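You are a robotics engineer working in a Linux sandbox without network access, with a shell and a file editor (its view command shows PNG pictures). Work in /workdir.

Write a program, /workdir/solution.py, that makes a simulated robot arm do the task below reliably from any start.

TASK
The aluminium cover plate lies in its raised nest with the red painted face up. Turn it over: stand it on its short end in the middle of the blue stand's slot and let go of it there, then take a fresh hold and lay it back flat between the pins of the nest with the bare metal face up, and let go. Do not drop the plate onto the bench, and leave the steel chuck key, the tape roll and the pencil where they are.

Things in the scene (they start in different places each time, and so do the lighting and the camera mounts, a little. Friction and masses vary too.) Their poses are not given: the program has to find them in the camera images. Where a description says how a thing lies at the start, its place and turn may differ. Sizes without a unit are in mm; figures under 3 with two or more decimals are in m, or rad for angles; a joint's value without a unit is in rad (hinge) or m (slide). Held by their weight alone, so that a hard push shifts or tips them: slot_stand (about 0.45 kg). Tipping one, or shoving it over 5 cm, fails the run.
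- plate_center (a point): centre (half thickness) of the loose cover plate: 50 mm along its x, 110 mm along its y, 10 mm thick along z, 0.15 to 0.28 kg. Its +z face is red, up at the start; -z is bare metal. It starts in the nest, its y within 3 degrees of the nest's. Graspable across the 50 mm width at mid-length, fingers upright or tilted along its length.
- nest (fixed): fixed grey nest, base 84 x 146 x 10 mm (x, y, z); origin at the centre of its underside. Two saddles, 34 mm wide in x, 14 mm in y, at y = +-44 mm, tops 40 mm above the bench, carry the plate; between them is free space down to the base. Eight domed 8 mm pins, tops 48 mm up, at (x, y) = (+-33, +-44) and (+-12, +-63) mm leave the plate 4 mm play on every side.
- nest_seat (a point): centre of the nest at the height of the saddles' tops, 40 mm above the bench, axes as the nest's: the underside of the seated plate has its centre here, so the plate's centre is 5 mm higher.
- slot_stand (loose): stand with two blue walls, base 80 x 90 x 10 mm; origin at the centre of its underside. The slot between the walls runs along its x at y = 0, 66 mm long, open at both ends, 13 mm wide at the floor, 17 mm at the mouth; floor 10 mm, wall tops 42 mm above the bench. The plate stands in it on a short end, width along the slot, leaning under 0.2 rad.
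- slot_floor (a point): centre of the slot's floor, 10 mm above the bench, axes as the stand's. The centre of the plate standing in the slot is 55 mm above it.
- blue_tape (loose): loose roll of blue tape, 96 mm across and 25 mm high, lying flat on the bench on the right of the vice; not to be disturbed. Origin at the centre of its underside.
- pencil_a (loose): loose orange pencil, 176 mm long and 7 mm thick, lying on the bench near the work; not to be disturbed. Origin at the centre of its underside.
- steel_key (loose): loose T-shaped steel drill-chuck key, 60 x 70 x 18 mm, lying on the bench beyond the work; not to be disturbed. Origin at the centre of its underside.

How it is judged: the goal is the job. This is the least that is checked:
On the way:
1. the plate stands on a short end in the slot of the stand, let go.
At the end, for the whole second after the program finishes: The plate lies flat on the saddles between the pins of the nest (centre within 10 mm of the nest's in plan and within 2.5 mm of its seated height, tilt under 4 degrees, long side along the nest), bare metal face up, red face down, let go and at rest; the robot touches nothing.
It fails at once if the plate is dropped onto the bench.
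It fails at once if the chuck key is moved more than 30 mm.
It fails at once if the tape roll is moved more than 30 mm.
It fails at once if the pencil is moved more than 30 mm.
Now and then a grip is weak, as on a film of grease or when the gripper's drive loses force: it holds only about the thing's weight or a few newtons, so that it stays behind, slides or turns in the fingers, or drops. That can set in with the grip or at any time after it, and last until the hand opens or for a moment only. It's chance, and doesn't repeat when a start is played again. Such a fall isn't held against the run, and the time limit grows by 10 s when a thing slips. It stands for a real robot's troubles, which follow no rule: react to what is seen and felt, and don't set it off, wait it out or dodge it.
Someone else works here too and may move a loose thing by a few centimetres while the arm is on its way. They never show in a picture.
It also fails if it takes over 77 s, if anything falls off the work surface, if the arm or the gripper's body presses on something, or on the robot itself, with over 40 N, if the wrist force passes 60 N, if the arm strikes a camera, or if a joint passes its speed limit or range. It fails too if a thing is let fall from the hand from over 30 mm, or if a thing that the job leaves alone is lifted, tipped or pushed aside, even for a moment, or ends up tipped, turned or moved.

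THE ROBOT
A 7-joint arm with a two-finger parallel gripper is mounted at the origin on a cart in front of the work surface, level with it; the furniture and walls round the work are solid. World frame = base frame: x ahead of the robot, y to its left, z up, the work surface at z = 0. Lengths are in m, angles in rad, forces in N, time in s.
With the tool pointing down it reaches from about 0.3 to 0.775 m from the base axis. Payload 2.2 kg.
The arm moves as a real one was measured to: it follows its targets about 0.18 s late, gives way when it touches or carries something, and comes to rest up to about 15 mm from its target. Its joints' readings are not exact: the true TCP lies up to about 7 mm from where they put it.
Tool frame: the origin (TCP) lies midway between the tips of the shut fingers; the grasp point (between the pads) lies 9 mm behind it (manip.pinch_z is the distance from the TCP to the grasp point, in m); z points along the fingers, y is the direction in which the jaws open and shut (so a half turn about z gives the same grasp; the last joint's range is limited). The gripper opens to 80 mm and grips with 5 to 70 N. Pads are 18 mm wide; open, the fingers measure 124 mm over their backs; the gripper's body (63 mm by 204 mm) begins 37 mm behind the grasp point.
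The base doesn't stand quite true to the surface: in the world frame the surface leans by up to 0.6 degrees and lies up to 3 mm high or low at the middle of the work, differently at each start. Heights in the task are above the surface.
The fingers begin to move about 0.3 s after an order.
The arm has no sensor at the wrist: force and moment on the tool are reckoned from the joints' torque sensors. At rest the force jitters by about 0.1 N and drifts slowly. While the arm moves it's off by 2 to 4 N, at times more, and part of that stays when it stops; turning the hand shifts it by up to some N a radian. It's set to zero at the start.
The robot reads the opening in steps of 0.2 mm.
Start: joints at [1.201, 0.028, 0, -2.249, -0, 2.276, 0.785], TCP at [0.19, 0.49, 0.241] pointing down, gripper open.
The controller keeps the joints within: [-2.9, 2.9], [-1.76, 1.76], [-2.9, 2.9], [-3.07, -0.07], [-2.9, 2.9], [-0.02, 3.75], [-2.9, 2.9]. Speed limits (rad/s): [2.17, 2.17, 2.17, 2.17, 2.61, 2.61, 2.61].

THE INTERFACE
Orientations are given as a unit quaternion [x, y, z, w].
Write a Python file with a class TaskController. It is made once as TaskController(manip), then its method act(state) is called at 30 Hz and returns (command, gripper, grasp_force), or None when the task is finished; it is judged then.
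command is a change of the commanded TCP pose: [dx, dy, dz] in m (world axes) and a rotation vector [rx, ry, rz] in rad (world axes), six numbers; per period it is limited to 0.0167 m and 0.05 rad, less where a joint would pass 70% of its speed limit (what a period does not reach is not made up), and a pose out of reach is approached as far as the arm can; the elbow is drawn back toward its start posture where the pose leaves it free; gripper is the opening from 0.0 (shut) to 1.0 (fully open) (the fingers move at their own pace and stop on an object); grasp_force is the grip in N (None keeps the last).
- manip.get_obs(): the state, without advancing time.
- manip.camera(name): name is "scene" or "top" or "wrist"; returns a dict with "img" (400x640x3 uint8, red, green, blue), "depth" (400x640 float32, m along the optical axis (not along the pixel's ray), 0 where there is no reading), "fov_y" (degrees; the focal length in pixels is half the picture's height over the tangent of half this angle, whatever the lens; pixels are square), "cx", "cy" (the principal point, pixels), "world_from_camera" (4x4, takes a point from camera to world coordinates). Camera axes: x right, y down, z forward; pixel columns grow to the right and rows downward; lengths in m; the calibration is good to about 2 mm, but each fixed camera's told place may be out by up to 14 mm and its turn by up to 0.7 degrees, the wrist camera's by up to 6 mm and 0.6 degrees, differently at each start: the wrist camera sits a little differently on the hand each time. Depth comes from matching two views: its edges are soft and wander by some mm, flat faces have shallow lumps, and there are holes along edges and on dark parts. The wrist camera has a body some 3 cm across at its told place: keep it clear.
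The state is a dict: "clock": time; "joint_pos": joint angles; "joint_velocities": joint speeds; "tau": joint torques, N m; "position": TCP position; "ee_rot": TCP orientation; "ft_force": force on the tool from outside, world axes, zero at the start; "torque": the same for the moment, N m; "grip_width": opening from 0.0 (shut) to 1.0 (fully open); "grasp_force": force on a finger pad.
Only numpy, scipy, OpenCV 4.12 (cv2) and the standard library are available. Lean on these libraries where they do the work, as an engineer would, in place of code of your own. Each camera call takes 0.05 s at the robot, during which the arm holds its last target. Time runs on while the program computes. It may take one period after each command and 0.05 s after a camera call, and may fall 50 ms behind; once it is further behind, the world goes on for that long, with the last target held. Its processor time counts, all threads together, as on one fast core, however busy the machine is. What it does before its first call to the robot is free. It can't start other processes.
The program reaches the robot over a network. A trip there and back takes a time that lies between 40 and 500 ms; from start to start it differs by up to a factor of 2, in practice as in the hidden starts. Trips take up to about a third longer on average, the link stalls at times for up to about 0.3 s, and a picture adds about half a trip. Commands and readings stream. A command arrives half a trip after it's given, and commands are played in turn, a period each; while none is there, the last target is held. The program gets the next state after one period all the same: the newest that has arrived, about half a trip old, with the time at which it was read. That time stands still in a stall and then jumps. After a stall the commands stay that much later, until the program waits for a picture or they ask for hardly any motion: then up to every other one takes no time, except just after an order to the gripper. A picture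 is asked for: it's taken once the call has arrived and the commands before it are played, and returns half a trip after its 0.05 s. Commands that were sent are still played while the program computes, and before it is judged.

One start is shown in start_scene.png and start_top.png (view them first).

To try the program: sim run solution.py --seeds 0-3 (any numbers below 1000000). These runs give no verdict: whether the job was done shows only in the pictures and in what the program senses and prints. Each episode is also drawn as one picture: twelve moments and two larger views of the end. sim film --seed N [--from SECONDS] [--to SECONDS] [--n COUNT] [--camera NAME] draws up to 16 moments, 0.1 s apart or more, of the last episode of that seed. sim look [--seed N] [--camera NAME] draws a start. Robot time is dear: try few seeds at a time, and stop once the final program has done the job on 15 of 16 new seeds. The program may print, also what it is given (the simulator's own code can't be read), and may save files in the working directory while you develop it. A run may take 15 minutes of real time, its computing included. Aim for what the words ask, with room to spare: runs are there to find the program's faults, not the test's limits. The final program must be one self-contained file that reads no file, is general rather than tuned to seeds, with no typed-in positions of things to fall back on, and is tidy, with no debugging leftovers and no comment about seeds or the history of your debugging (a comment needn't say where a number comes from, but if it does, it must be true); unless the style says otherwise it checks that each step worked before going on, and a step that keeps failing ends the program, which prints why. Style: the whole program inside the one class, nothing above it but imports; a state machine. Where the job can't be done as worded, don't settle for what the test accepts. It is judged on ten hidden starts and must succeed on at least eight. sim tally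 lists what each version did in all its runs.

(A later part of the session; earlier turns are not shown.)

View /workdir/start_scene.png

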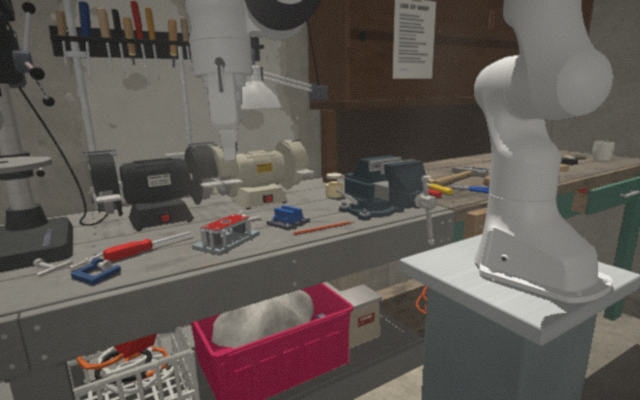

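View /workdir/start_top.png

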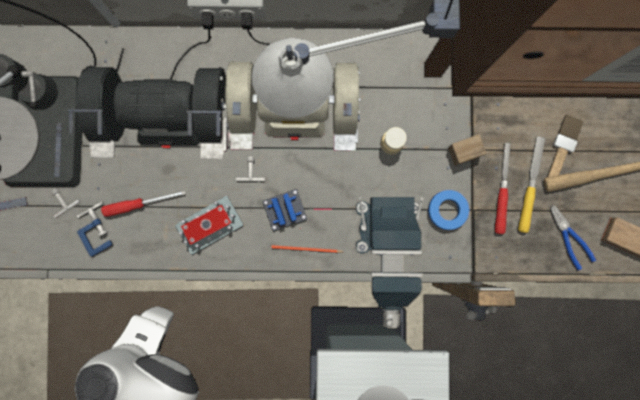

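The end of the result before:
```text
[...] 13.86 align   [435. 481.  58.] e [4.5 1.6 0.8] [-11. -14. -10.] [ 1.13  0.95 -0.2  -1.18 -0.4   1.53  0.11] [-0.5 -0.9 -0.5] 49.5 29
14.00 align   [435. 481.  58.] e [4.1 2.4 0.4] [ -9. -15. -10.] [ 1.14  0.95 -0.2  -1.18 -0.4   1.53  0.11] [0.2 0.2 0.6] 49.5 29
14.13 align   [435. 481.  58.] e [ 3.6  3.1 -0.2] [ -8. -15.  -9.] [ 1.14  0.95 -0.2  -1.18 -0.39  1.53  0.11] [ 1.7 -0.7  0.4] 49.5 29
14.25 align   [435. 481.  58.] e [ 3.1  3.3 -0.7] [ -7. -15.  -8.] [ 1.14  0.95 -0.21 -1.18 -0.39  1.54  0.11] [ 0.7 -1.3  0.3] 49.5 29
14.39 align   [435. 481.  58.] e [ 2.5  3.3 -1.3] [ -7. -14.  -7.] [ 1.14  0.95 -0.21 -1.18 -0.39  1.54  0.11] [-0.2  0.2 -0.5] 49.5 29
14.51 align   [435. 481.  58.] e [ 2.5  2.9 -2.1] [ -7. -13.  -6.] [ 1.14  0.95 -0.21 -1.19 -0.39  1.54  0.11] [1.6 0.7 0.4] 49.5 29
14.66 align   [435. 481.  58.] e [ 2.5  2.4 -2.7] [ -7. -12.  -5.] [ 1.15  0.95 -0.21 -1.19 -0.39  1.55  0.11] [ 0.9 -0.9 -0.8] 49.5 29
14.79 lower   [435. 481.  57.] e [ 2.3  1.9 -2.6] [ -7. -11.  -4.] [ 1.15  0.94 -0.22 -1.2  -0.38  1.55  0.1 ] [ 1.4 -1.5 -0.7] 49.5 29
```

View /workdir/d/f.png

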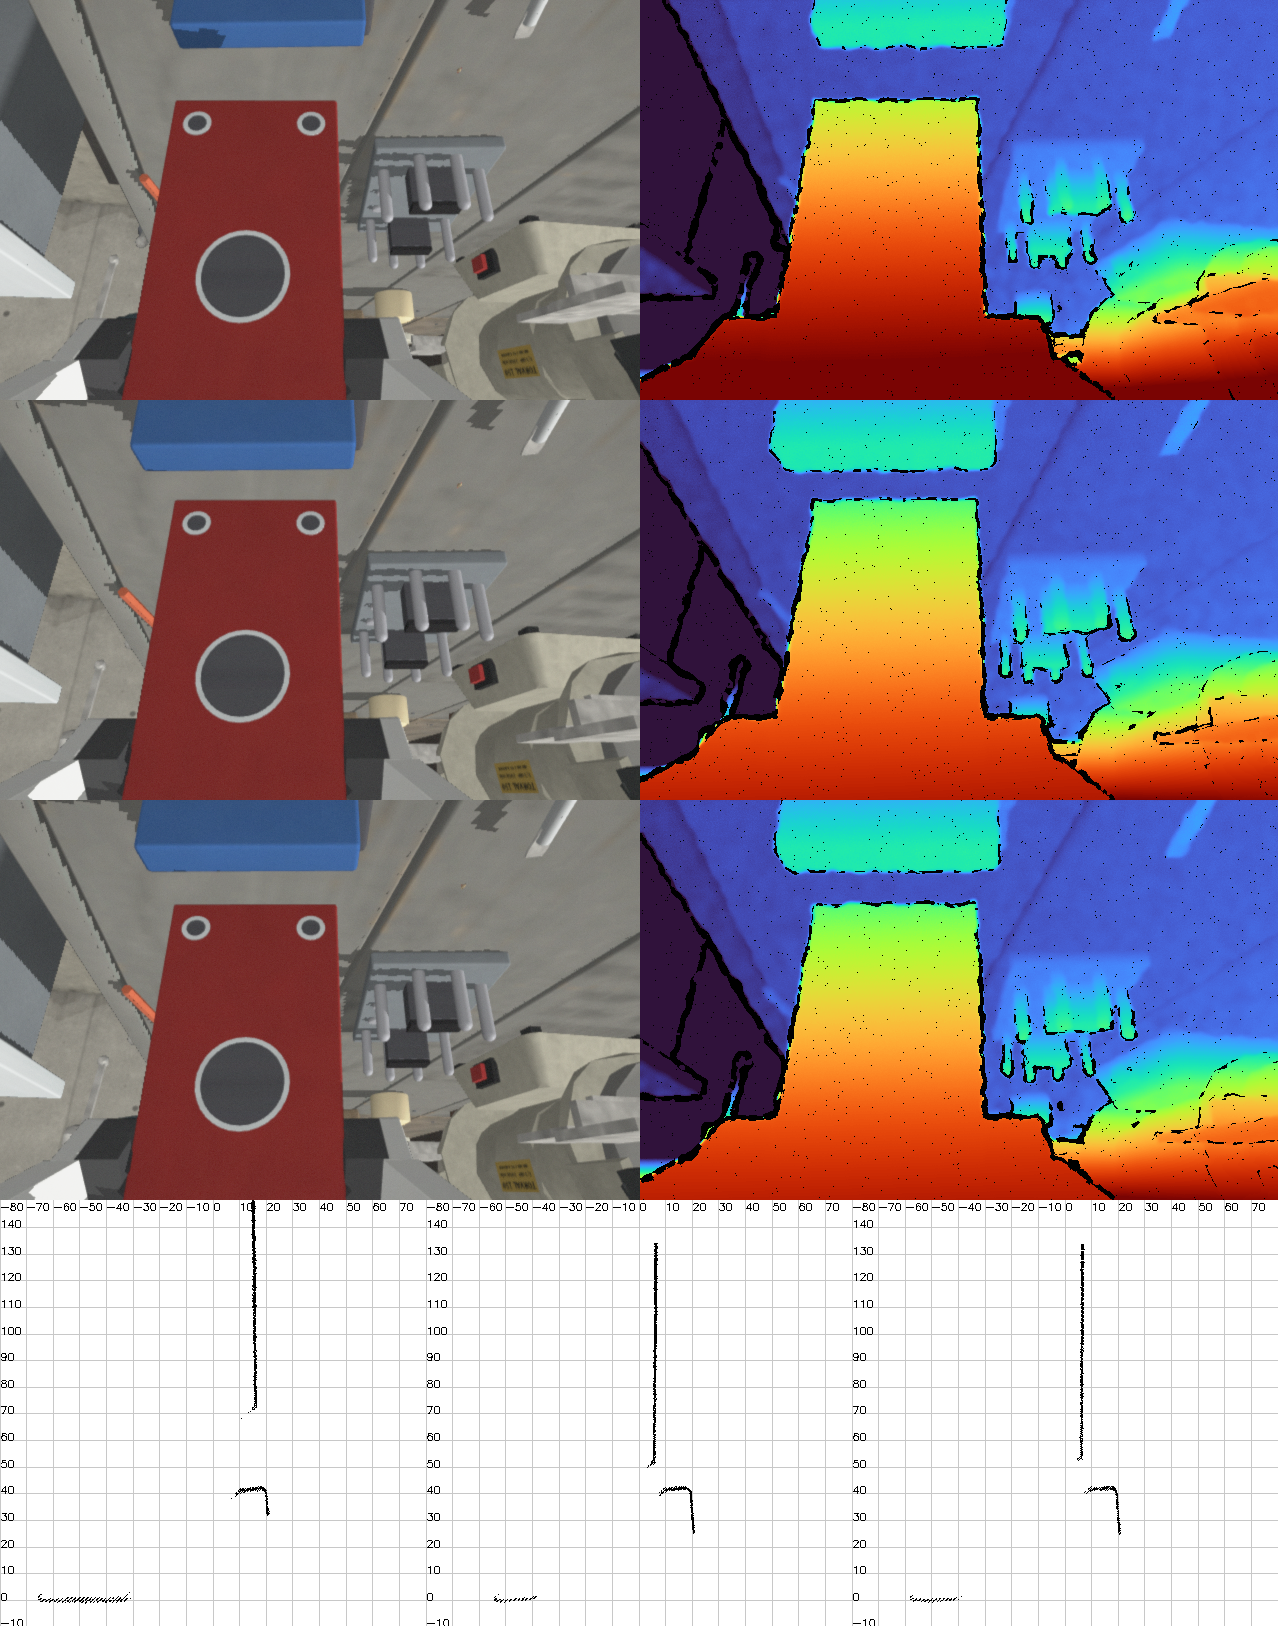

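```bash
cd /workdir; cp solution.py d/v1.py; cat > solution.py <<'E'
import itertools
from collections import deque

import cv2
import numpy as np
from scipy.spatial.transform import Rotation
from scipy.stats import siegelslopes


class TaskController:
    """Turns the cover plate over by way of the slot stand.

    The plate is held across its width with the fingers slanted along its length, so a quarter
    turn of the hand stands it in the slot and, after a fresh hold from the bare side, a second
    quarter turn lays it down. The holds are chosen for the room they leave round the hand. Before
    each precise move the wrist camera measures both the plate and its destination, with the hand
    already turned as it will be at the contact.

    Each `state_*` method is a generator that yields once per control period and returns the name
    of the next state. Poses are 4x4 matrices; the plate's +z is always its red face.
    """

    DT = 1 / 30
    UP = np.array([0.0, 0.0, 1.0])
    PLATE_HALF = np.array([0.025, 0.055, 0.005])
    SEATED = {"nest": 0.045, "stand": 0.065}  # height of the plate's centre in each fixture
    ENTRY = {"nest": 0.008, "stand": 0.032}   # how far the plate goes in below the pins or walls
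    # Solid blocks (centre, half size) that no ray of a camera may pass through.
    SOLIDS = {"plate": [((0, 0, 0), PLATE_HALF)],
              "nest": [((0, y, 0.025), (0.017, 0.007, 0.015)) for y in (-0.044, 0.044)],
              "stand": [((0, y, 0.026), (0.033, 0.006, 0.016)) for y in (-0.0135, 0.0135)]}
    # Holds: degrees between the fingers and the plate's length, and distance from its middle.
    HOLDS = ((47, 0.010), (43, 0.012), (52, 0.008), (58, 0.008), (20, 0.030),
             (90, 0.0), (90, 0.015), (90, 0.030))
    GRIP_FORCE = 60.0
    CARRY_HEIGHT = 0.125                      # of the plate's centre: it can turn freely there
    BUMP = 15.0                               # a change of force that means an unplanned contact
    MAX_TRIES = 4

    def __init__(self, manip):
        self.manip = manip
        self.models = self.build_models()
        self.outlines = {name: self.outline(name) for name in self.models}
        self.seats = self.build_seats()
        self.fixtures = {}         # poses of the nest and the stand
        self.clutter = None        # points on everything else, relative to the nest's origin
        self.plate = None          # pose of the plate when last seen
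        self.held = None           # pose of the plate in the tool frame, while it is held
        self.grasp = None          # pose of the tool in the plate's frame
        self.goal = None           # the fixture the plate is on its way to
        self.seat = None           # the pose the plate is to have in that fixture's frame
        self.cost_to_go = {}       # for each way of resting, the cost of the rest of the job
        self.has_stood = False
        self.tries = {}

        self.camera_mount = None   # told pose of the wrist camera in the tool frame
        self.camera_shift = np.zeros(3)
        self.view = None
        self.top_points = None

        self.obs = None
        self.ref = None            # wanted pose of the tool
        self.sent = None
        self.expected = None
        self.trail = None
        self.corrections = None
        self.focus = np.zeros(3)   # point of the tool frame that the servo keeps on its path
        self.yielding = False      # true while the height is left uncorrected, near a contact
        self.opening = 1.0

        self.state = "locate"
        self.routine = self.state_locate()

    def act(self, state):
        self.obs = state
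        if self.ref is None:
            self.reset_servo()
        while self.state not in ("done", "failed"):
            try:
                next(self.routine)
                return self.servo(), self.opening, self.GRIP_FORCE
            except StopIteration as end:
                self.state = end.value
                if self.state not in ("done", "failed"):
                    self.routine = getattr(self, "state_" + self.state)()
        return None

    # ------------------------------------------------------------------ states

    def state_locate(self):
        """Calibrate the wrist camera and find the work roughly with the top camera."""
        if not self.calibrate_camera() or not self.find_from_top():
            yield from self.pause(0.3)
            return self.retry("locate", "the fingers, the plate or the stand can't be made out")
        return "survey"

    def state_survey(self):
        """Measure the plate, both fixtures and what stands round them from above."""
        rough = self.fixtures["nest"][:3, 3]
        places = np.array([pose[:2, 3] for pose in self.fixtures.values()])
        yield from self.move(self.overhead([places[:, 0].min() + 0.04, places[:, 1].mean()], 0.40))
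        yield from self.settle(0.015, 0.6)
        self.look()
        plate = self.find_lying_plate(rough)
        if plate is None:
            return self.retry("survey", "the plate isn't where the top camera saw it")
        nest = self.fit_fixture("nest", self.moved(plate, -self.SEATED["nest"] * self.UP), plate)
        if nest is None:
            return self.retry("survey", "the nest can't be made out")
        shift = nest[:3, 3] - rough
        self.fixtures = {"nest": nest, "stand": self.moved(self.fixtures["stand"], shift)}
        self.top_points[:, :2] += shift[:2]
        self.plate = plate
        if not self.refind_fixture("stand", plate):
            return self.retry("survey", "the stand can't be made out")
        self.map_clutter()
        return "approach"

    def state_approach(self):
        """Choose a hold, bring the hand near it and measure the plate again from there."""
        self.grasp = self.choose_grasp()
        if self.grasp is None:
            return self.retry("search", "the plate lies where the hand can't get at it")
        tool = self.plate @ self.grasp
        way = itertools.chain(self.travel(self.stand_off(tool, 0.05)), self.settle(0.005, 0.8))
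        if not (yield from self.guarded(way)):
            return "bumped"
        self.look()
        before, plate = self.plate, self.refind_plate()
        if plate is None:
            return self.retry("search", "the plate isn't where it was")
        self.plate = plate
        if np.linalg.norm((plate - before)[:3] * [0.05, 0.05, 0.05, 1.0]) > 0.02:
            self.refind_fixture("stand", plate)
            return self.retry("approach", "the plate has moved")
        return "grip"

    def state_grip(self):
        """Put the fingers either side of the plate and shut them."""
        way = itertools.chain(self.move(self.plate @ self.grasp, speed=0.06), self.settle(0.002, 1.2))
        if not (yield from self.guarded(way)):
            return "bumped"
        self.opening = 0.0
        yield from self.wait_for(lambda: self.obs["grasp_force"] > 0.5 * self.GRIP_FORCE, 1.3)
        if not self.holding():
            yield from self.withdraw(0.05)
            return self.retry("approach", "the fingers didn't shut on the plate's width")
        self.held = self.squared_to_jaws(np.linalg.inv(self.tool()) @ self.plate)
        return "lift"

    def state_lift(self):
        """Raise the plate clear of the fixtures, see how it is held and choose where it goes."""
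        way = self.plate[:3, 1] / self.plate[2, 1] if self.is_standing(self.plate) else self.UP
        rise = max(self.CARRY_HEIGHT - self.plate[2, 3], 0.0)
        if not (yield from self.guarded(self.move(self.moved(self.ref, way * rise), speed=0.12))):
            return "bumped"
        yield from self.pause(0.2)
        self.look()
        if self.measure_held() is None:
            return "lost"
        if self.plate[2, 3] < self.CARRY_HEIGHT - 0.035:
            return self.retry("lift", "the plate hangs low")
        if not self.choose_destination():
            return self.fail("the plate is held so that it can't be put down")
        return "carry"

    def state_carry(self):
        """Take the plate to where both it and its destination are in view, and measure them."""
        way = itertools.chain(self.travel(self.viewing_pose()), self.settle(0.01, 0.7))
        if not (yield from self.guarded(way)):
            return "bumped"
        self.look()
        slip = self.measure_held()
        if slip is None:
            return "lost"
        if slip > 0.008:
            return self.retry("lift", "the plate has slipped in the fingers")
        before = self.fixtures[self.goal]
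        if not self.refind_fixture(self.goal, self.plate):
            return self.retry("find_fixture", f"the {self.goal} isn't where it was")
        if np.linalg.norm(self.fixtures[self.goal][:3, 3] - before[:3, 3]) > 0.015:
            self.plan_ahead()
            if not self.choose_destination() or self.lean_between(self.placing_pose(0.0), self.ref) > 0.5:
                return self.retry("lift", "the stand has been moved")
        return "align"

    def state_find_fixture(self):
        """Look for the destination from higher up, with the plate still in the hand."""
        tool = self.moved(self.backed_off(self.viewing_pose(), 0.04), 0.08 * self.UP)
        if not (yield from self.guarded(itertools.chain(self.travel(tool), self.settle(0.01, 0.7)))):
            return "bumped"
        self.look()
        if not self.refind_fixture(self.goal, self.view["tool"] @ self.held):
            return self.retry("find_fixture", f"the {self.goal} can't be found")
        return "carry"

    def state_align(self):
        """Hover just above the fixture and measure plate and fixture once more."""
        tool = self.placing_pose(self.ENTRY[self.goal] + 0.014)
        above = self.moved(tool, self.UP * max(self.ref[2, 3] - tool[2, 3], 0.0))
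        way = [self.move(tool, speed=0.1)]
        if self.discomfort(self.path(self.ref, tool, 4), self.obstacles(self.goal), 0.015) > 0:
            way.insert(0, self.move(above, speed=0.1))
        if not (yield from self.guarded(itertools.chain(*way, self.settle(0.003, 1.0)))):
            return "bumped"
        self.look()
        slip = self.measure_held()
        if slip is None or slip > 0.005:
            return self.retry("lift", "the plate has slipped in the fingers")
        before = self.fixtures[self.goal]
        pose = self.fit_fixture(self.goal, before, self.plate, wide=False)
        if pose is not None:
            self.fixtures[self.goal] = pose
        elif self.agreement(self.goal, before, unseen=1.0) < 0.7:
            return self.retry("lift", f"the {self.goal} isn't where it was")
        return "lower"

    def state_lower(self):
        """Lower the plate until the fixture carries it."""
        tool = self.placing_pose(self.ENTRY[self.goal] + 0.006)
        way = itertools.chain(self.move(tool, speed=0.04), self.settle(0.0013, 1.5))
        if not (yield from self.guarded(way)):
            return "bumped"
        seated = self.placing_pose(0.0)
        forces = deque([self.obs["ft_force"][2]] * 20, maxlen=20)
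        self.yielding = True
        for _ in itertools.chain(self.move(self.placing_pose(-0.008), speed=0.025), self.pause(0.7)):
            forces.append(self.obs["ft_force"][2])
            gap = self.offset_at_focus(self.tool(), seated)[2]
            if forces[-1] - forces[0] > (3.0 if gap < 0.002 else 8.0) or gap < -0.001:
                break
            yield
        self.stop()
        yield from self.pause(0.3)
        self.plate = self.tool() @ self.held
        if self.holding() and self.offset_at_focus(self.tool(), seated)[2] > 0.004:
            self.yielding = False
            return self.retry("lift", f"the plate caught on the {self.goal}")
        return "release"

    def state_release(self):
        """Let go, draw back and see whether the plate is as it should be."""
        yield from self.withdraw(0.06 if self.goal == "stand" else 0.08)
        self.look()
        plate = self.refind_plate()
        if plate is None:
            return self.retry("search", f"the plate isn't where it was put in the {self.goal}")
        self.plate = plate
        if not self.refind_fixture(self.goal, plate) and self.goal == "nest":
            return self.retry("search", "the nest can't be made out round the plate")
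        return self.assess()

    def state_bumped(self):
        """A move was cut short: by the loss of the plate, or by a contact that is then eased."""
        if self.held is not None and not self.holding():
            return "lost"
        yield from self.move(self.moved(self.trail[0], 0.02 * self.UP), speed=0.15)
        yield from self.pause(0.3)
        if self.held is None:
            return self.retry("search", "the hand has met something")
        self.plate = self.tool() @ self.held
        return self.retry("lift", "the hand or the plate has met something")

    def state_lost(self):
        """The plate has left the fingers."""
        self.plate, self.held = self.tool() @ self.held, None
        self.opening = 1.0
        yield from self.pause(0.4)
        return self.retry("search", "the plate has slipped out of the fingers")

    def state_search(self):
        """Look down on the work, first where the plate last was, to find it in whatever pose."""
        self.focus = np.zeros(3)
        yield from self.move(self.moved(self.ref, self.UP * max(0.15 - self.ref[2, 3], 0.0)))
        nest, stand = (self.fixtures[name][:3, 3] for name in ("nest", "stand"))
        for spot, height in ((self.plate[:3, 3], 0.22), ((nest + stand) / 2, 0.38), (stand, 0.25)):
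            yield from self.travel(self.overhead(spot[:2], height, heading=0.5))
            yield from self.settle(0.015, 0.6)
            self.look()
            plate = self.find_lying_plate(spot)
            for name in self.fixtures:
                self.refind_fixture(name, plate)
            if plate is None:
                plate = self.find_standing_plate()
            if plate is not None:
                self.plate = plate
                return self.assess()
        return self.fail("the plate can't be found")

    # --------------------------------------------------------------- decisions

    def retry(self, state, why):
        self.tries[why] = self.tries.get(why, 0) + 1
        if self.tries[why] >= self.MAX_TRIES:
            return self.fail(f"{why}, {self.MAX_TRIES} times over")
        print(f"{self.obs['clock']:.1f} s: {why}; going on with '{state}'")
        return state

    def fail(self, why):
        print(f"{self.obs['clock']:.1f} s: giving up: {why}")
        return "failed"

    def assess(self):
        """The next state, given where the free plate has been seen."""
        in_stand = np.linalg.inv(self.fixtures["stand"]) @ self.plate
        foot = in_stand[:3, 3] - np.sign(in_stand[2, 1]) * self.PLATE_HALF[1] * in_stand[:3, 1]
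        if self.is_standing(in_stand) and np.all(abs(foot - [0, 0, 0.01]) < [0.008, 0.005, 0.005]):
            self.has_stood = True
            print(f"{self.obs['clock']:.1f} s: the plate stands in the slot")
            return "approach"
        in_nest = np.linalg.inv(self.fixtures["nest"]) @ self.plate
        off = in_nest[:3, 3] - self.UP * self.SEATED["nest"]
        flat_and_bare = in_nest[2, 2] < -np.cos(np.radians(2.5))
        between_pins = abs(in_nest[0, 1]) < 0.12 and np.all(abs(off) < [0.006, 0.007, 0.002])
        if self.has_stood and flat_and_bare and between_pins:
            print(f"{self.obs['clock']:.1f} s: the plate lies in the nest, bare face up")
            return "done"
        return self.retry("approach", "the plate needs another hold")

    def holding(self):
        return abs(self.obs["grip_width"] * 0.08 - 2 * self.PLATE_HALF[0]) < 0.004

    @staticmethod
    def is_standing(plate):
        return abs(plate[2, 1]) > 0.9

    # ---------------------------------------------------------------- planning

    def plan_ahead(self):
        """For each way of resting in a fixture, the least cost of finishing the job from there."""
        self.station_costs = {}
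        self.around = {name: (self.surface(name), self.obstacles(name)) for name in self.fixtures}
        legs = {}
        for rest, goal, seat in self.seats:
            if rest not in legs:
                legs[rest] = list(self.legs(self.fixtures[goal] @ seat, *self.around[goal]))
        to_go = dict.fromkeys(legs, np.inf)
        to_go["nest", -1] = 0.0
        for rest in [rest for rest in legs if rest != ("nest", -1)] * 3:
            to_go[rest] = min((cost + to_go[end] for cost, _, end in legs[rest]), default=np.inf)
        if not self.has_stood:
            for rest in (("nest", -1), ("nest", 1)):
                to_go[rest] = min((cost + to_go[end] for cost, _, end in legs[rest] if end[0] == "stand"),
                                  default=np.inf)
        self.cost_to_go = to_go

    def choose_grasp(self):
        """The hold that begins the cheapest way of finishing the job, or None."""
        self.plan_ahead()
        nearest = min(self.fixtures, key=lambda name: np.linalg.norm((self.fixtures[name] - self.plate)[:2, 3]))
        near, far = self.around[nearest]
        if self.plate[2, 3] < self.fixtures[nearest][2, 3] + 0.04:
            near = np.vstack([near, self.ground_round_plate()])
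        options = [(cost + self.cost_to_go[end], grasp) for cost, grasp, end in self.legs(self.plate, near, far)]
        cost, grasp = min(options, key=lambda option: option[0], default=(np.inf, None))
        return grasp if np.isfinite(cost) else None

    def choose_destination(self):
        """Set the fixture, and the plate's pose in it, that suit the present hold; false if none."""
        options = [(cost + self.cost_to_go[rest], goal, seat) for cost, rest, goal, seat in self.placements(self.held)]
        if not options:
            return False
        _, self.goal, self.seat = min(options, key=lambda option: option[0])
        self.focus = self.apply(self.held, -self.seat[2, :3] * [0, self.PLATE_HALF[1], 0])
        return True

    def legs(self, plate, near, far):
        """Every (cost, hold, way of resting afterwards) of picking the plate up and putting it down."""
        if self.is_standing(plate):
            sides = [(np.sign(plate[2, 1]), face) for face in (-1, 1)]
        else:
            sides = [(end, np.sign(plate[2, 2])) for end in (-1, 1)]
        for (end, face), (degrees, shift), jaw in itertools.product(sides, self.HOLDS, (-1, 1)):
            for raised in (0.0, 0.003, 0.006, 0.01):
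                grasp = self.grasp_pose(end, face, jaw, np.radians(degrees), shift, raised)
                pick = self.station_cost(plate @ grasp, near, far)
                if np.isfinite(pick):
                    pick += 1.0 + 30 * raised + 3 * abs(shift - 0.01) + 0.002 * abs(degrees - 47)
                    for cost, rest, _, _ in self.placements(np.linalg.inv(grasp)):
                        yield pick + cost, grasp, rest
                    break

    def placements(self, held):
        """Every (cost, way of resting, fixture, pose in it) open to a plate held like this."""
        grasp = np.linalg.inv(held)
        for rest, goal, seat in self.seats:
            tool = self.fixtures[goal] @ seat @ grasp
            cost = self.station_cost(tool, *self.around[goal])
            if np.isfinite(cost):
                hides_slot = goal == "stand" and tool[2, 0] > 0
                yield cost + 0.3 * hides_slot, rest, goal, seat

    def station_cost(self, tool, near, far):
        """How awkward a tool pose is; infinite if it touches `near` points or the wrist can't do it."""
        if -tool[2, 2] < np.cos(np.radians(63)):
            return np.inf
        heading = self.swing_and_heading(tool)[1]
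        # The last joint has the range for a half-turned hand only while it points to the left.
        half_turned = heading < -1.3
        if heading > 1.9 or (half_turned and not (-3.4 < heading < -2.2 and tool[1, 2] > 0.25)):
            return np.inf
        key = (np.round(tool[:3], 4).tobytes(), len(near))
        if key not in self.station_costs:
            cost = np.inf
            if self.clearance(tool, near) > 0.0:
                room = min(self.clearance(tool, far), self.spare_reach(tool))
                cost = 0.15 * half_turned + (max(0.025 - room, 0.0) / 0.018) ** 3
            self.station_costs[key] = cost
        return self.station_costs[key]

    def grasp_pose(self, end, face, jaw, slant, shift, raised):
        """Tool pose in the plate's frame, the hand leaning toward one end over one face."""
        z = -np.array([0.0, end * np.cos(slant), face * np.sin(slant)])
        tool = np.eye(4)
        tool[:3, :3] = [[0.0, jaw, 0.0], [-jaw * z[2], 0.0, z[1]], [jaw * z[1], 0.0, z[2]]]
        tool[:3, 3] = np.array([0.0, end * shift, face * raised]) + self.manip.pinch_z * z
        return tool

    def placing_pose(self, height):
        """Tool pose that puts the held plate `height` above its place in the destination."""
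        plate = self.fixtures[self.goal] @ self.moved(self.seat, self.UP * height)
        return plate @ np.linalg.inv(self.held)

    def viewing_pose(self):
        """A pose above the destination, drawn back so that the plate doesn't hide it."""
        tool = self.placing_pose(0.065)
        back = -tool[:3, 2] * [1, 1, 0]
        back = back / np.linalg.norm(back) if np.linalg.norm(back) > 0.2 else -tool[:3, 0] * [1, 1, 0]
        hides_slot = self.goal == "stand" and tool[2, 0] > 0
        tool = self.moved(tool, back * (0.06 if hides_slot else 0.035))
        inward = -0.03 * np.r_[self.fixtures[self.goal][:2, 0], 0.0]
        straighter = self.stepped(tool, np.r_[0.0, 0.0, 0.0, 0.22 * np.cross(back, self.UP)])
        straighter = self.moved(straighter, self.offset_at_focus(tool, straighter))
        options = [tool, straighter, self.moved(tool, inward), self.moved(straighter, inward)]
        far = self.obstacles(self.goal)
        return min(options, key=lambda pose: self.discomfort([pose], far, 0.025))

    def stand_off(self, tool, distance):
        """A pose near `tool` with a free line to it: back along the fingers if there's room, else up."""
        far = self.obstacles(None)
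        options = [self.moved(self.backed_off(tool, distance * back), distance * up * self.UP)
                   for back, up in ((1.0, 0.0), (0.7, 0.5), (0.45, 0.9), (0.2, 1.2))]
        margin = min(self.clearance(tool, far) - 0.001, self.spare_reach(tool) - 0.004, 0.02)
        return min(options, key=lambda pose: self.discomfort(self.path(tool, pose, 4), far, margin))

    def overhead(self, spot, height, heading=np.pi / 2):
        """The tool pointing down over a spot, its jaws opening along `heading`."""
        return self.pose(np.r_[spot, height], self.UP * heading) @ self.pose(turn=np.pi * np.sqrt([0.5, 0.5, 0]))

    def discomfort(self, poses, points, margin):
        """How far the hand intrudes on a margin round the points, or on its reach, over all poses."""
        rooms = [min(self.clearance(pose, points), self.spare_reach(pose)) for pose in poses]
        return np.sum(np.maximum(margin - np.array(rooms), 0.0) ** 2)

    def clearance(self, tool, points):
        """Least distance from the open fingers, body, wrist and camera to the points."""
        local = (points - tool[:3, 3]) @ tool[:3, :3]
        x, y, back = abs(local[:, 0]), abs(local[:, 1]), -local[:, 2] - self.manip.pinch_z
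        excesses = ((x - 0.0105, abs(y - 0.044) - 0.018, abs(back - 0.02) - 0.029),
                    (x - 0.0315, y - 0.102, abs(back - 0.07) - 0.033),
                    (np.hypot(x, y) - 0.046, abs(back - 0.185) - 0.085))
        camera = self.camera_mount[:3, 3] + self.camera_shift
        least = np.linalg.norm(local - camera, axis=1).min() - 0.02
        for excess in map(np.array, excesses):
            deepest = excess.max(axis=0).min()
            least = min(least, deepest if deepest < 0 else np.sqrt((np.maximum(excess, 0) ** 2).sum(axis=0).min()))
        return least

    @staticmethod
    def spare_reach(tool):
        """How much farther from the shoulder the wrist could be."""
        to_last_joint = tool[:3, 3] - 0.219 * tool[:3, 2] - [0.0, 0.0, 0.333]
        along = to_last_joint @ tool[:3, 2]
        across = np.linalg.norm(to_last_joint - along * tool[:3, 2])
        return 0.719 - np.hypot(along, across - 0.088)

    def surface(self, name):
        return self.apply(self.plate if name == "plate" else self.fixtures[name], self.outlines[name])

    def obstacles(self, but):
        """Points on the clutter and on the fixtures other than `but`; on the clutter alone for None."""
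        others = [self.surface(name) for name in self.fixtures if but not in (name, None)]
        return np.vstack([self.clutter + self.fixtures["nest"][:3, 3]] + others)

    # ------------------------------------------------------------------ motion

    def reset_servo(self):
        self.ref = self.sent = self.expected = self.tool()
        self.trail = deque([self.ref] * 18, maxlen=18)
        self.corrections = deque([np.zeros(6)] * 16, maxlen=16)

    def servo(self):
        """The step of the wanted pose plus a correction for the joints' friction and sag.

        The link's delay varies, so the measured pose is compared with the nearest of the poses
        the arm could have reached by now. Corrections still on their way aren't given twice.
        """
        tool = self.tool()
        self.trail.append(self.stepped(self.trail[-1], 0.2 * self.difference(self.ref, self.trail[-1])))
        due = np.array(self.trail)[:-3]
        misfit = (due - tool)[:, :3] * [0.1, 0.1, 0.1, 1.0]
        self.expected = due[np.linalg.norm(misfit, axis=(1, 2)).argmin()]
        unseen = np.clip(np.linspace(0, 2, len(self.corrections)), 0, 1) @ np.array(self.corrections)
        error = self.difference(self.expected, tool) - unseen
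        pace = np.linalg.norm(self.difference(self.trail[-1], self.trail[0]) / np.repeat([0.04, 0.15], 3))
        gain = max(1 / (1 + pace ** 2), 0.2)
        arm = tool[:3, :3] @ self.focus
        turn = 0.05 * gain * error[3:]
        shift = 0.13 * gain * (error[:3] + np.cross(error[3:], arm))
        if self.yielding:
            shift[2] = 0.0
        self.corrections.append(np.r_[shift - np.cross(turn, arm), turn])
        step = self.difference(self.ref, self.sent) + self.corrections[-1]
        self.sent = self.ref
        return step

    def path(self, start, target, shares, bulge=(0.0, 0.0, 0.0)):
        """Poses on the way, at given shares or a number of even steps; the hand turns within its range."""
        if np.isscalar(shares):
            shares = np.linspace(0, 1, shares + 1)[1:]
        ends = [np.r_[(pose[:3, 3], *self.swing_and_heading(pose))] for pose in (start, target)]
        between = ends[0] + np.outer(shares, ends[1] - ends[0])
        turns = Rotation.from_rotvec(between[:, 3:6]) * Rotation.from_rotvec(np.outer(between[:, 6], self.UP))
        poses = np.tile(np.eye(4), (len(shares), 1, 1))
        poses[:, :3, :3] = turns.as_matrix() @ [[0, 1, 0], [1, 0, 0], [0, 0, -1]]
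        poses[:, :3, 3] = between[:, :3] + np.outer(np.sin(np.pi * shares), bulge)
        return poses

    def move(self, target, speed=0.25, bulge=(0.0, 0.0, 0.0)):
        """Lead the tool to `target` at a smoothly ramped pace, in a straight line or a bow."""
        (swing, heading), (end_swing, end_heading) = map(self.swing_and_heading, (self.ref, target))
        length = np.hypot(np.linalg.norm((target - self.ref)[:3, 3]), 2.5 * np.linalg.norm(bulge))
        turning = np.hypot(np.linalg.norm(end_swing - swing) / 0.85, (end_heading - heading) / 1.15)
        cruise = max(length / speed, turning) / self.DT
        ramp = np.hanning(int(np.clip(cruise, 3, 12)) + 2)[1:-1]
        progress = np.cumsum(np.convolve(np.ones(int(cruise) + 1), ramp))
        for self.ref in self.path(self.ref, target, progress / progress[-1], bulge):
            yield

    def travel(self, target):
        """A long move, bowed upward and toward the base as far as is needed to keep clear."""
        points = [self.obstacles(None), self.surface("nest"), self.surface("stand")]
        if self.held is None:
            points.append(self.surface("plate"))
        points = np.vstack(points)
        least = 0.018 * self.lean_between(target, self.ref)
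        bulges = [np.array([-inward, 0.0, least + up])
                  for up, inward in itertools.product((0.0, 0.03, 0.06, 0.1), (0.0, 0.03, 0.07))]
        bulge = min(bulges, key=lambda bulge: 2e-3 * np.linalg.norm(bulge)
                    + self.discomfort(self.path(self.ref, target, 10, bulge)[:-1], points, 0.035))
        yield from self.move(target, bulge=bulge)

    def settle(self, tolerance, patience):
        """Wait until the arm has caught up and rests within `tolerance` of the wanted pose."""
        yield from self.pause(0.3)
        good = 0
        for _ in self.pause(patience):
            near = np.linalg.norm(self.offset_at_focus(self.tool(), self.ref)) < tolerance
            good = good + 1 if near else 0
            if good >= 4:
                return
            yield

    def stop(self):
        """Take back the part of the move that the arm hasn't made yet."""
        self.ref = self.expected

    def withdraw(self, distance):
        """Open the fingers and back away from the plate."""
        self.opening, self.held = 1.0, None
        yield from self.wait_for(lambda: self.obs["grip_width"] > 0.85, 1.5)
        self.yielding = False
        self.focus = np.zeros(3)
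        yield from self.move(self.stand_off(self.ref, distance), speed=0.12)
        yield from self.settle(0.008, 0.4)

    def guarded(self, motion):
        """Play `motion` unless the hand meets something or loses the plate; true if it ran out."""
        forces = deque([self.obs["ft_force"]], maxlen=30)
        for _ in motion:
            forces.append(self.obs["ft_force"])
            if np.linalg.norm(forces[-1] - forces[0]) > self.BUMP or (self.held is not None and not self.holding()):
                self.ref = self.sent
                return False
            yield
        return True

    def pause(self, seconds):
        for _ in range(round(seconds / self.DT)):
            yield

    def wait_for(self, condition, patience):
        for _ in self.pause(patience):
            if condition():
                return
            yield

    def tool(self):
        return self.pose(self.obs["position"], Rotation.from_quat(self.obs["ee_rot"]).as_rotvec())

    def offset_at_focus(self, a, b):
        return self.apply(a, self.focus) - self.apply(b, self.focus)

E
python3 - <<'E'
old=open('/workdir/d/v1.py').read()
s=old[old.index('    # -------------------------------------------------------------- perception'):]
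def rep(a,b):
    global s
    assert s.count(a)==1,a
    s=s.replace(a,b)
def between(a,b,new):
    global s
    i=s.index(a);j=s.index(b,i);s=s[:i]+new+s[j:]
rep("(depth < 0.6)","(depth < 0.75)")
rep('''        self.plate = self.moved(self.fixtures["nest"], self.UP * self.SEATED["nest"])
        return True
''','''        depth = cv2.medianBlur(picture["depth"], 3)
        rows, columns = np.nonzero(depth)
        points = self.apply(camera, self.rays(picture, rows, columns) * depth[rows, columns, None])
        points = points[np.linalg.norm(points[:, :2] - (nest + stand) / 2, axis=1) < 0.45]
        beside_nest = np.linalg.norm(points[:, :2] - nest, axis=1) < 0.12
        points[:, 2] -= np.median(points[beside_nest & (abs(points[:, 2]) < 0.035), 2])
        robot = points[:, 0] < self.obs["position"][0] + 0.12
        self.top_points = points[(points[:, 2] > 0.05) & ~robot]
        return True

    def map_clutter(self):
        """Keep what rises from the bench: from the wrist picture, or the top one where that is hidden."""
        nest = self.fixtures["nest"]
        seen = self.view["points"][~self.on_fingers(self.view["points"])]
        seen = seen[self.apply(np.linalg.inv(nest), seen)[:, 2] > 0.02]
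        top = self.top_points + self.UP * nest[2, 3]
        points = np.vstack([seen, top[~self.in_view(top, share=0.8)]])
        for pose, half in ((nest, [0.055, 0.085, 0.08]), (self.fixtures["stand"], [0.05, 0.05, 0.08])):
            points = points[~self.inside(points, pose, half)]
        near = [np.linalg.norm(points - pose[:3, 3], axis=1) < 0.34 for pose in self.fixtures.values()]
        self.clutter = self.one_per_cell(points[np.any(near, axis=0)], 0.008) - nest[:3, 3]

    def ground_round_plate(self):
        """Points of the last picture on the bench and on whatever lies near the plate."""
        points = self.view["points"][~self.on_fingers(self.view["points"])]
        points = points[np.linalg.norm(points - self.plate[:3, 3], axis=1) < 0.15]
        return self.one_per_cell(points[~self.inside(points, self.plate, self.PLATE_HALF + 0.004)], 0.005)

    def on_fingers(self, points):
        return self.inside(points, self.view["tool"], [0.03, 0.08, 0.04])
''')
rep("if not 500 <","if not 400 <")
between("                reach = np.sort(end * strip)[-3]","                return plate @",'''                if end * eye[1] > 0.07:
                    reach = np.median(end * strip[end * strip > np.sort(end * strip)[-3] - 0.002])
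                else:
                    reach = np.sort(end * face)[-3]
''')
rep('''        strip = y[(abs(x) < 0.005) & (abs(np.sign(eye[2]) * z - 0.003) < 0.004)]
''','''        depth = self.PLATE_HALF[2] - np.sign(eye[2]) * z
        strip = y[(abs(x) < 0.005) & (abs(depth - 0.003) < 0.005)]
        face = y[(abs(x) < 0.005) & (abs(depth) < 0.001)]
''')
rep("if len(strip) > 20 and self.in_view","if len(strip) > 20 and len(face) > 3 and self.in_view")
rep("self.agreement(plate) < 0.8",'self.agreement("plate", plate) < 0.8')
between("    def agreement(","    def measure_held",'''    def agreement(self, name, pose, unseen=0.0):
        """Of the camera's rays that would meet a thing's solids and aren't blocked, the share that do."""
        inverse = np.linalg.inv(pose)
        camera = self.apply(inverse, self.view["camera"][:3, 3])
        rays = self.apply(inverse, self.view["points"][::3]) - camera
        length = np.linalg.norm(rays, axis=1)
        hits = []
        for centre, half in map(np.array, self.SOLIDS[name]):
            eye = camera - centre
            planes = (np.array([0.001 - half, half - 0.001]) - eye)[:, None] * (length[:, None] / (rays + 1e-12))
            enter, leave = planes.min(axis=0).max(axis=1), planes.max(axis=0).min(axis=1)
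            ends = rays[(enter < leave) & (length > enter - 0.004)] + eye
            hits.append(abs((abs(ends) - half).max(axis=1)) < 0.003)
        hits = np.concatenate(hits)
        return hits.mean() if len(hits) > 30 else unseen

    def in_view(self, points, share=1.0):
        """Whether points fall in the last picture, or in the given upper share of it."""
        x, y, z = self.apply(np.linalg.inv(self.view["camera"]), points).T
        low, high = self.view["corners"]
        bottom = low[1] + share * (high[1] - low[1])
        return (low[0] * z < x) & (x < high[0] * z) & (low[1] * z < y) & (y < bottom * z)

''')
rep('self.fixtures[self.goal][2, 3] + 0.055','self.fixtures["nest"][2, 3] + 0.057')
rep("        local = local * [1, 0, 1]\n        local = np.unique(np.round(local / 0.001), axis=0) * 0.001 - self.UP * self.manip.pinch_z\n",
    "        local = self.one_per_cell(local * [1, 0, 1], 0.001) - self.UP * self.manip.pinch_z\n")
between("    def refind_fixture(","    def between_wall_ends",'''    def refind_fixture(self, name, plate):
        """Update a fixture's pose from the last picture; false if it isn't seen."""
        guess = self.fixtures[name]
        guesses = [guess]
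        if name == "nest":
            guesses += [guess @ self.pose([0, y, 0]) for y in (-0.007, 0.007)]
        else:
            walls = self.view["points"][self.view["blue"]]
            walls = walls[self.inside(walls, self.moved(guess, self.UP * 0.04), [0.1, 0.1, 0.012])]
            if len(walls) > 100:
                middle = self.moved(guess, (np.median(walls, axis=0) - guess[:3, 3]) * [1, 1, 0])
                guesses += [middle @ self.pose([0, y, 0]) for y in (0.0, -0.018, 0.018)]
        for guess in guesses:
            pose = self.fit_fixture(name, guess, plate)
            if pose is not None:
                self.fixtures[name] = pose
                return True
        return False

    def fit_fixture(self, name, guess, plate, wide=True):
        """Refine a fixture's pose; None unless that explains what is seen, and not seen, above its base."""
        points = self.view["points"]
        reach = np.array([0.06, 0.09 if name == "nest" else 0.065, 0.035])
        pose = self.upright(guess)
        points = points[self.inside(points, self.moved(pose, self.UP * 0.02), reach)]
        points = points[~self.on_fingers(points)]
        if plate is not None:
            points = points[~self.inside(points, plate, self.PLATE_HALF + 0.003)]
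        if len(points) < 200:
            return None
        for gates in ((0.02, 0.012, 0.007) if wide else (0.007,), (0.006, 0.004, 0.0025)):
            pose = self.fit(self.models[name], pose, points, (0.02, 0.02, 0.02, 0.01, 0.01, 0.2), gates)
            if name == "stand":
                pose = self.between_wall_ends(pose)
        local = self.apply(np.linalg.inv(pose), points)
        high = (local[:, 2] > 0.026) & np.all(abs(local[:, :2]) < reach[:2] - 0.005, axis=1)
        if np.count_nonzero(high) < 25:
            return None
        eye = self.apply(np.linalg.inv(pose), self.view["camera"][:3, 3])
        distance, _ = self.distances(self.models[name], self.thinned(local[high], 800), eye)
        explained = np.mean(abs(distance) < max(0.002, 0.008 * np.linalg.norm(eye)))
        return pose if explained > 0.85 and self.agreement(name, pose, unseen=1.0) > 0.8 else None

''')
between("    def outline(","    @staticmethod\n    def thinned",'''    @classmethod
    def build_seats(cls):
        """Every (way of resting, fixture, pose in it); a way of resting says where the red face looks."""
        seats = []
        for quarter, half in itertools.product(range(4), range(2)):
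            goal = "stand" if quarter % 2 else "nest"
            turn = Rotation.from_euler("xz", [90 * quarter, 180 * half], degrees=True)
            seat = cls.pose(cls.UP * cls.SEATED[goal], turn.as_rotvec())
            seats.append(((goal, round(seat[1, 2] + seat[2, 2])), goal, seat))
        return seats

    def outline(self, name):
        """Points spread over the surface of a model, in its own frame."""
        grid = np.array(list(itertools.product(np.linspace(-1, 1, 9), repeat=2)))
        points = []
        for centre, axes, half, radius in zip(*self.models[name]):
            if radius > 0:
                ball = np.c_[np.cos(grid[:, 0] * np.pi), np.sin(grid[:, 0] * np.pi), 2 * grid[:, 1] + 2]
                points.append(centre + self.UP * half[2] + radius * ball / np.linalg.norm(ball, axis=1)[:, None])
            elif half.max() < 0.1:
                points.append(centre + (np.c_[grid, np.zeros(len(grid))] * half) @ axes.T)
        return self.one_per_cell(np.vstack(points), 0.002)

    @classmethod
    def swing_and_heading(cls, tool):
        """The turn that leans the tool away from straight down, and the heading of its jaws without it."""
        x, y, z = tool[:3, 2]
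        sine = np.hypot(x, y) + 1e-12
        swing = np.array([y, -x, 0.0]) / sine * np.arctan2(sine, -z)
        jaws = tool[:2, 1] + tool[:2, 2] * tool[2, 1] / (1 - z)
        return swing, (np.arctan2(jaws[1], jaws[0]) + 3.8) % (2 * np.pi) - 3.8

    @classmethod
    def lean_between(cls, a, b):
        return np.linalg.norm(cls.difference(a, b)[3:])

    @staticmethod
    def one_per_cell(points, size):
        cells = np.round(points / size).astype(np.int64) @ [1, 10 ** 4, 10 ** 8]
        return points[np.unique(cells, return_index=True)[1]]

''')
s=open('/workdir/solution.py').read()+s
s=s.replace("lean_between","angle_between")
rep("        self.has_stood = False\n","        self.station_costs = {}\n        self.around = {}           # for each fixture, its own surface and the other obstacles\n        self.has_stood = False\n")
open('/workdir/solution.py','w').write(s)
E
cat > t1.py <<'E'
from rp import *
m=M();c=TC(m)
for i in range(5):
    T=c.pose([0,0,0],np.random.randn(3)*.4)@c.overhead([.4,.3],.2,np.random.uniform(-3,1.5))
    print(abs(c.path(T,T,1)[0]-T).max(), np.linalg.det(c.grasp_pose(1,-1,1,.7,0,0)[:3,:3]))
log,pics=pickle.load(open(sorted(glob.glob('d/o1*.pkl'))[-1],'rb'));D={n:(c,st) for n,c,st in pics}
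m.top=D['top'][0];m.w=D['start'][0];c.obs=D['start'][1];c.reset_servo();print(c.calibrate_camera(),c.find_from_top())
m.w=D['over'][0];t=time.process_time()
g=c.state_survey()
try:
    while 1: next(g)
except StopIteration as e: print(e.value,time.process_time()-t,len(c.clutter),[len(v) for v in c.outlines.values()],[show(v) for v in c.fixtures.values()],show(c.plate))
def desc(c,T,goal):
    sw,h=c.swing_and_heading(T);return '%s%+d%s(%d)'%(goal[0],round(np.degrees(np.linalg.norm(sw))*-np.sign(T[1,2])),"'" if h<-1.3 else '',1000*min(c.clearance(T,c.obstacles(goal)),c.spare_reach(T)))
out=np.load('d/out.npy');W=c.clutter+c.fixtures['nest'][:3,3];print(out[51]);off=c.fixtures['nest'][:3,3]-np.r_[out[51,:2],0];tilt=c.fixtures['nest']@np.linalg.inv(c.pose(np.r_[out[51,:2],0],[0,0,out[51,2]]))
np.save('d/W.npy',W)
for i,r in enumerate(out):
    c.fixtures={'nest':tilt@c.pose(np.r_[r[:2],0],[0,0,r[2]]),'stand':tilt@c.pose(np.r_[r[4:6],0],[0,0,r[6]])};c.clutter=W-c.fixtures['nest'][:3,3]
    c.plate=c.fixtures['nest']@c.pose([0,0,.045]);c.has_stood=False;at='nest';txt='';t=time.process_time()
    for leg in range(4):
        g=c.choose_grasp()
        if g is None: txt+='NONE';break
        c.held=np.linalg.inv(g);c.choose_destination();txt+=desc(c,c.plate@g,at)+'>'+desc(c,c.placing_pose(0),c.goal)+' | '
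        c.plate=c.fixtures[c.goal]@c.seat;at=c.goal
        if at=='stand': c.has_stood=True
        elif c.plate[2,2]<0 and c.has_stood: break
    print(100+i,txt,'%.2f'%(time.process_time()-t))
E
OMP_NUM_THREADS=1 python3 t1.py
```

```text
8.881784197001252e-14 1.0
3.047562202596055e-14 1.0
1.3239409568654992e-13 1.0
1.8618440122963875e-13 1.0
4.3076653355456074e-14 1.0
True True
0.4 s: the nest can't be made out; going on with 'survey'
Traceback (most recent call last):
  File "/workdir/t1.py", line 11, in <module>
    while 1: next(g)
             ~~~~^^^
StopIteration: survey

During handling of the above exception, another exception occurred:

Traceback (most recent call last):
  File "/workdir/t1.py", line 12, in <module>
    except StopIteration as e: print(e.value,time.process_time()-t,len(c.clutter),[len(v) for v in c.outlines.values()],[show(v) for v in c.fixtures.values()],show(c.plate))
                                                                   ~~~^^^^^^^^^^^
TypeError: object of type 'NoneType' has no len()
```

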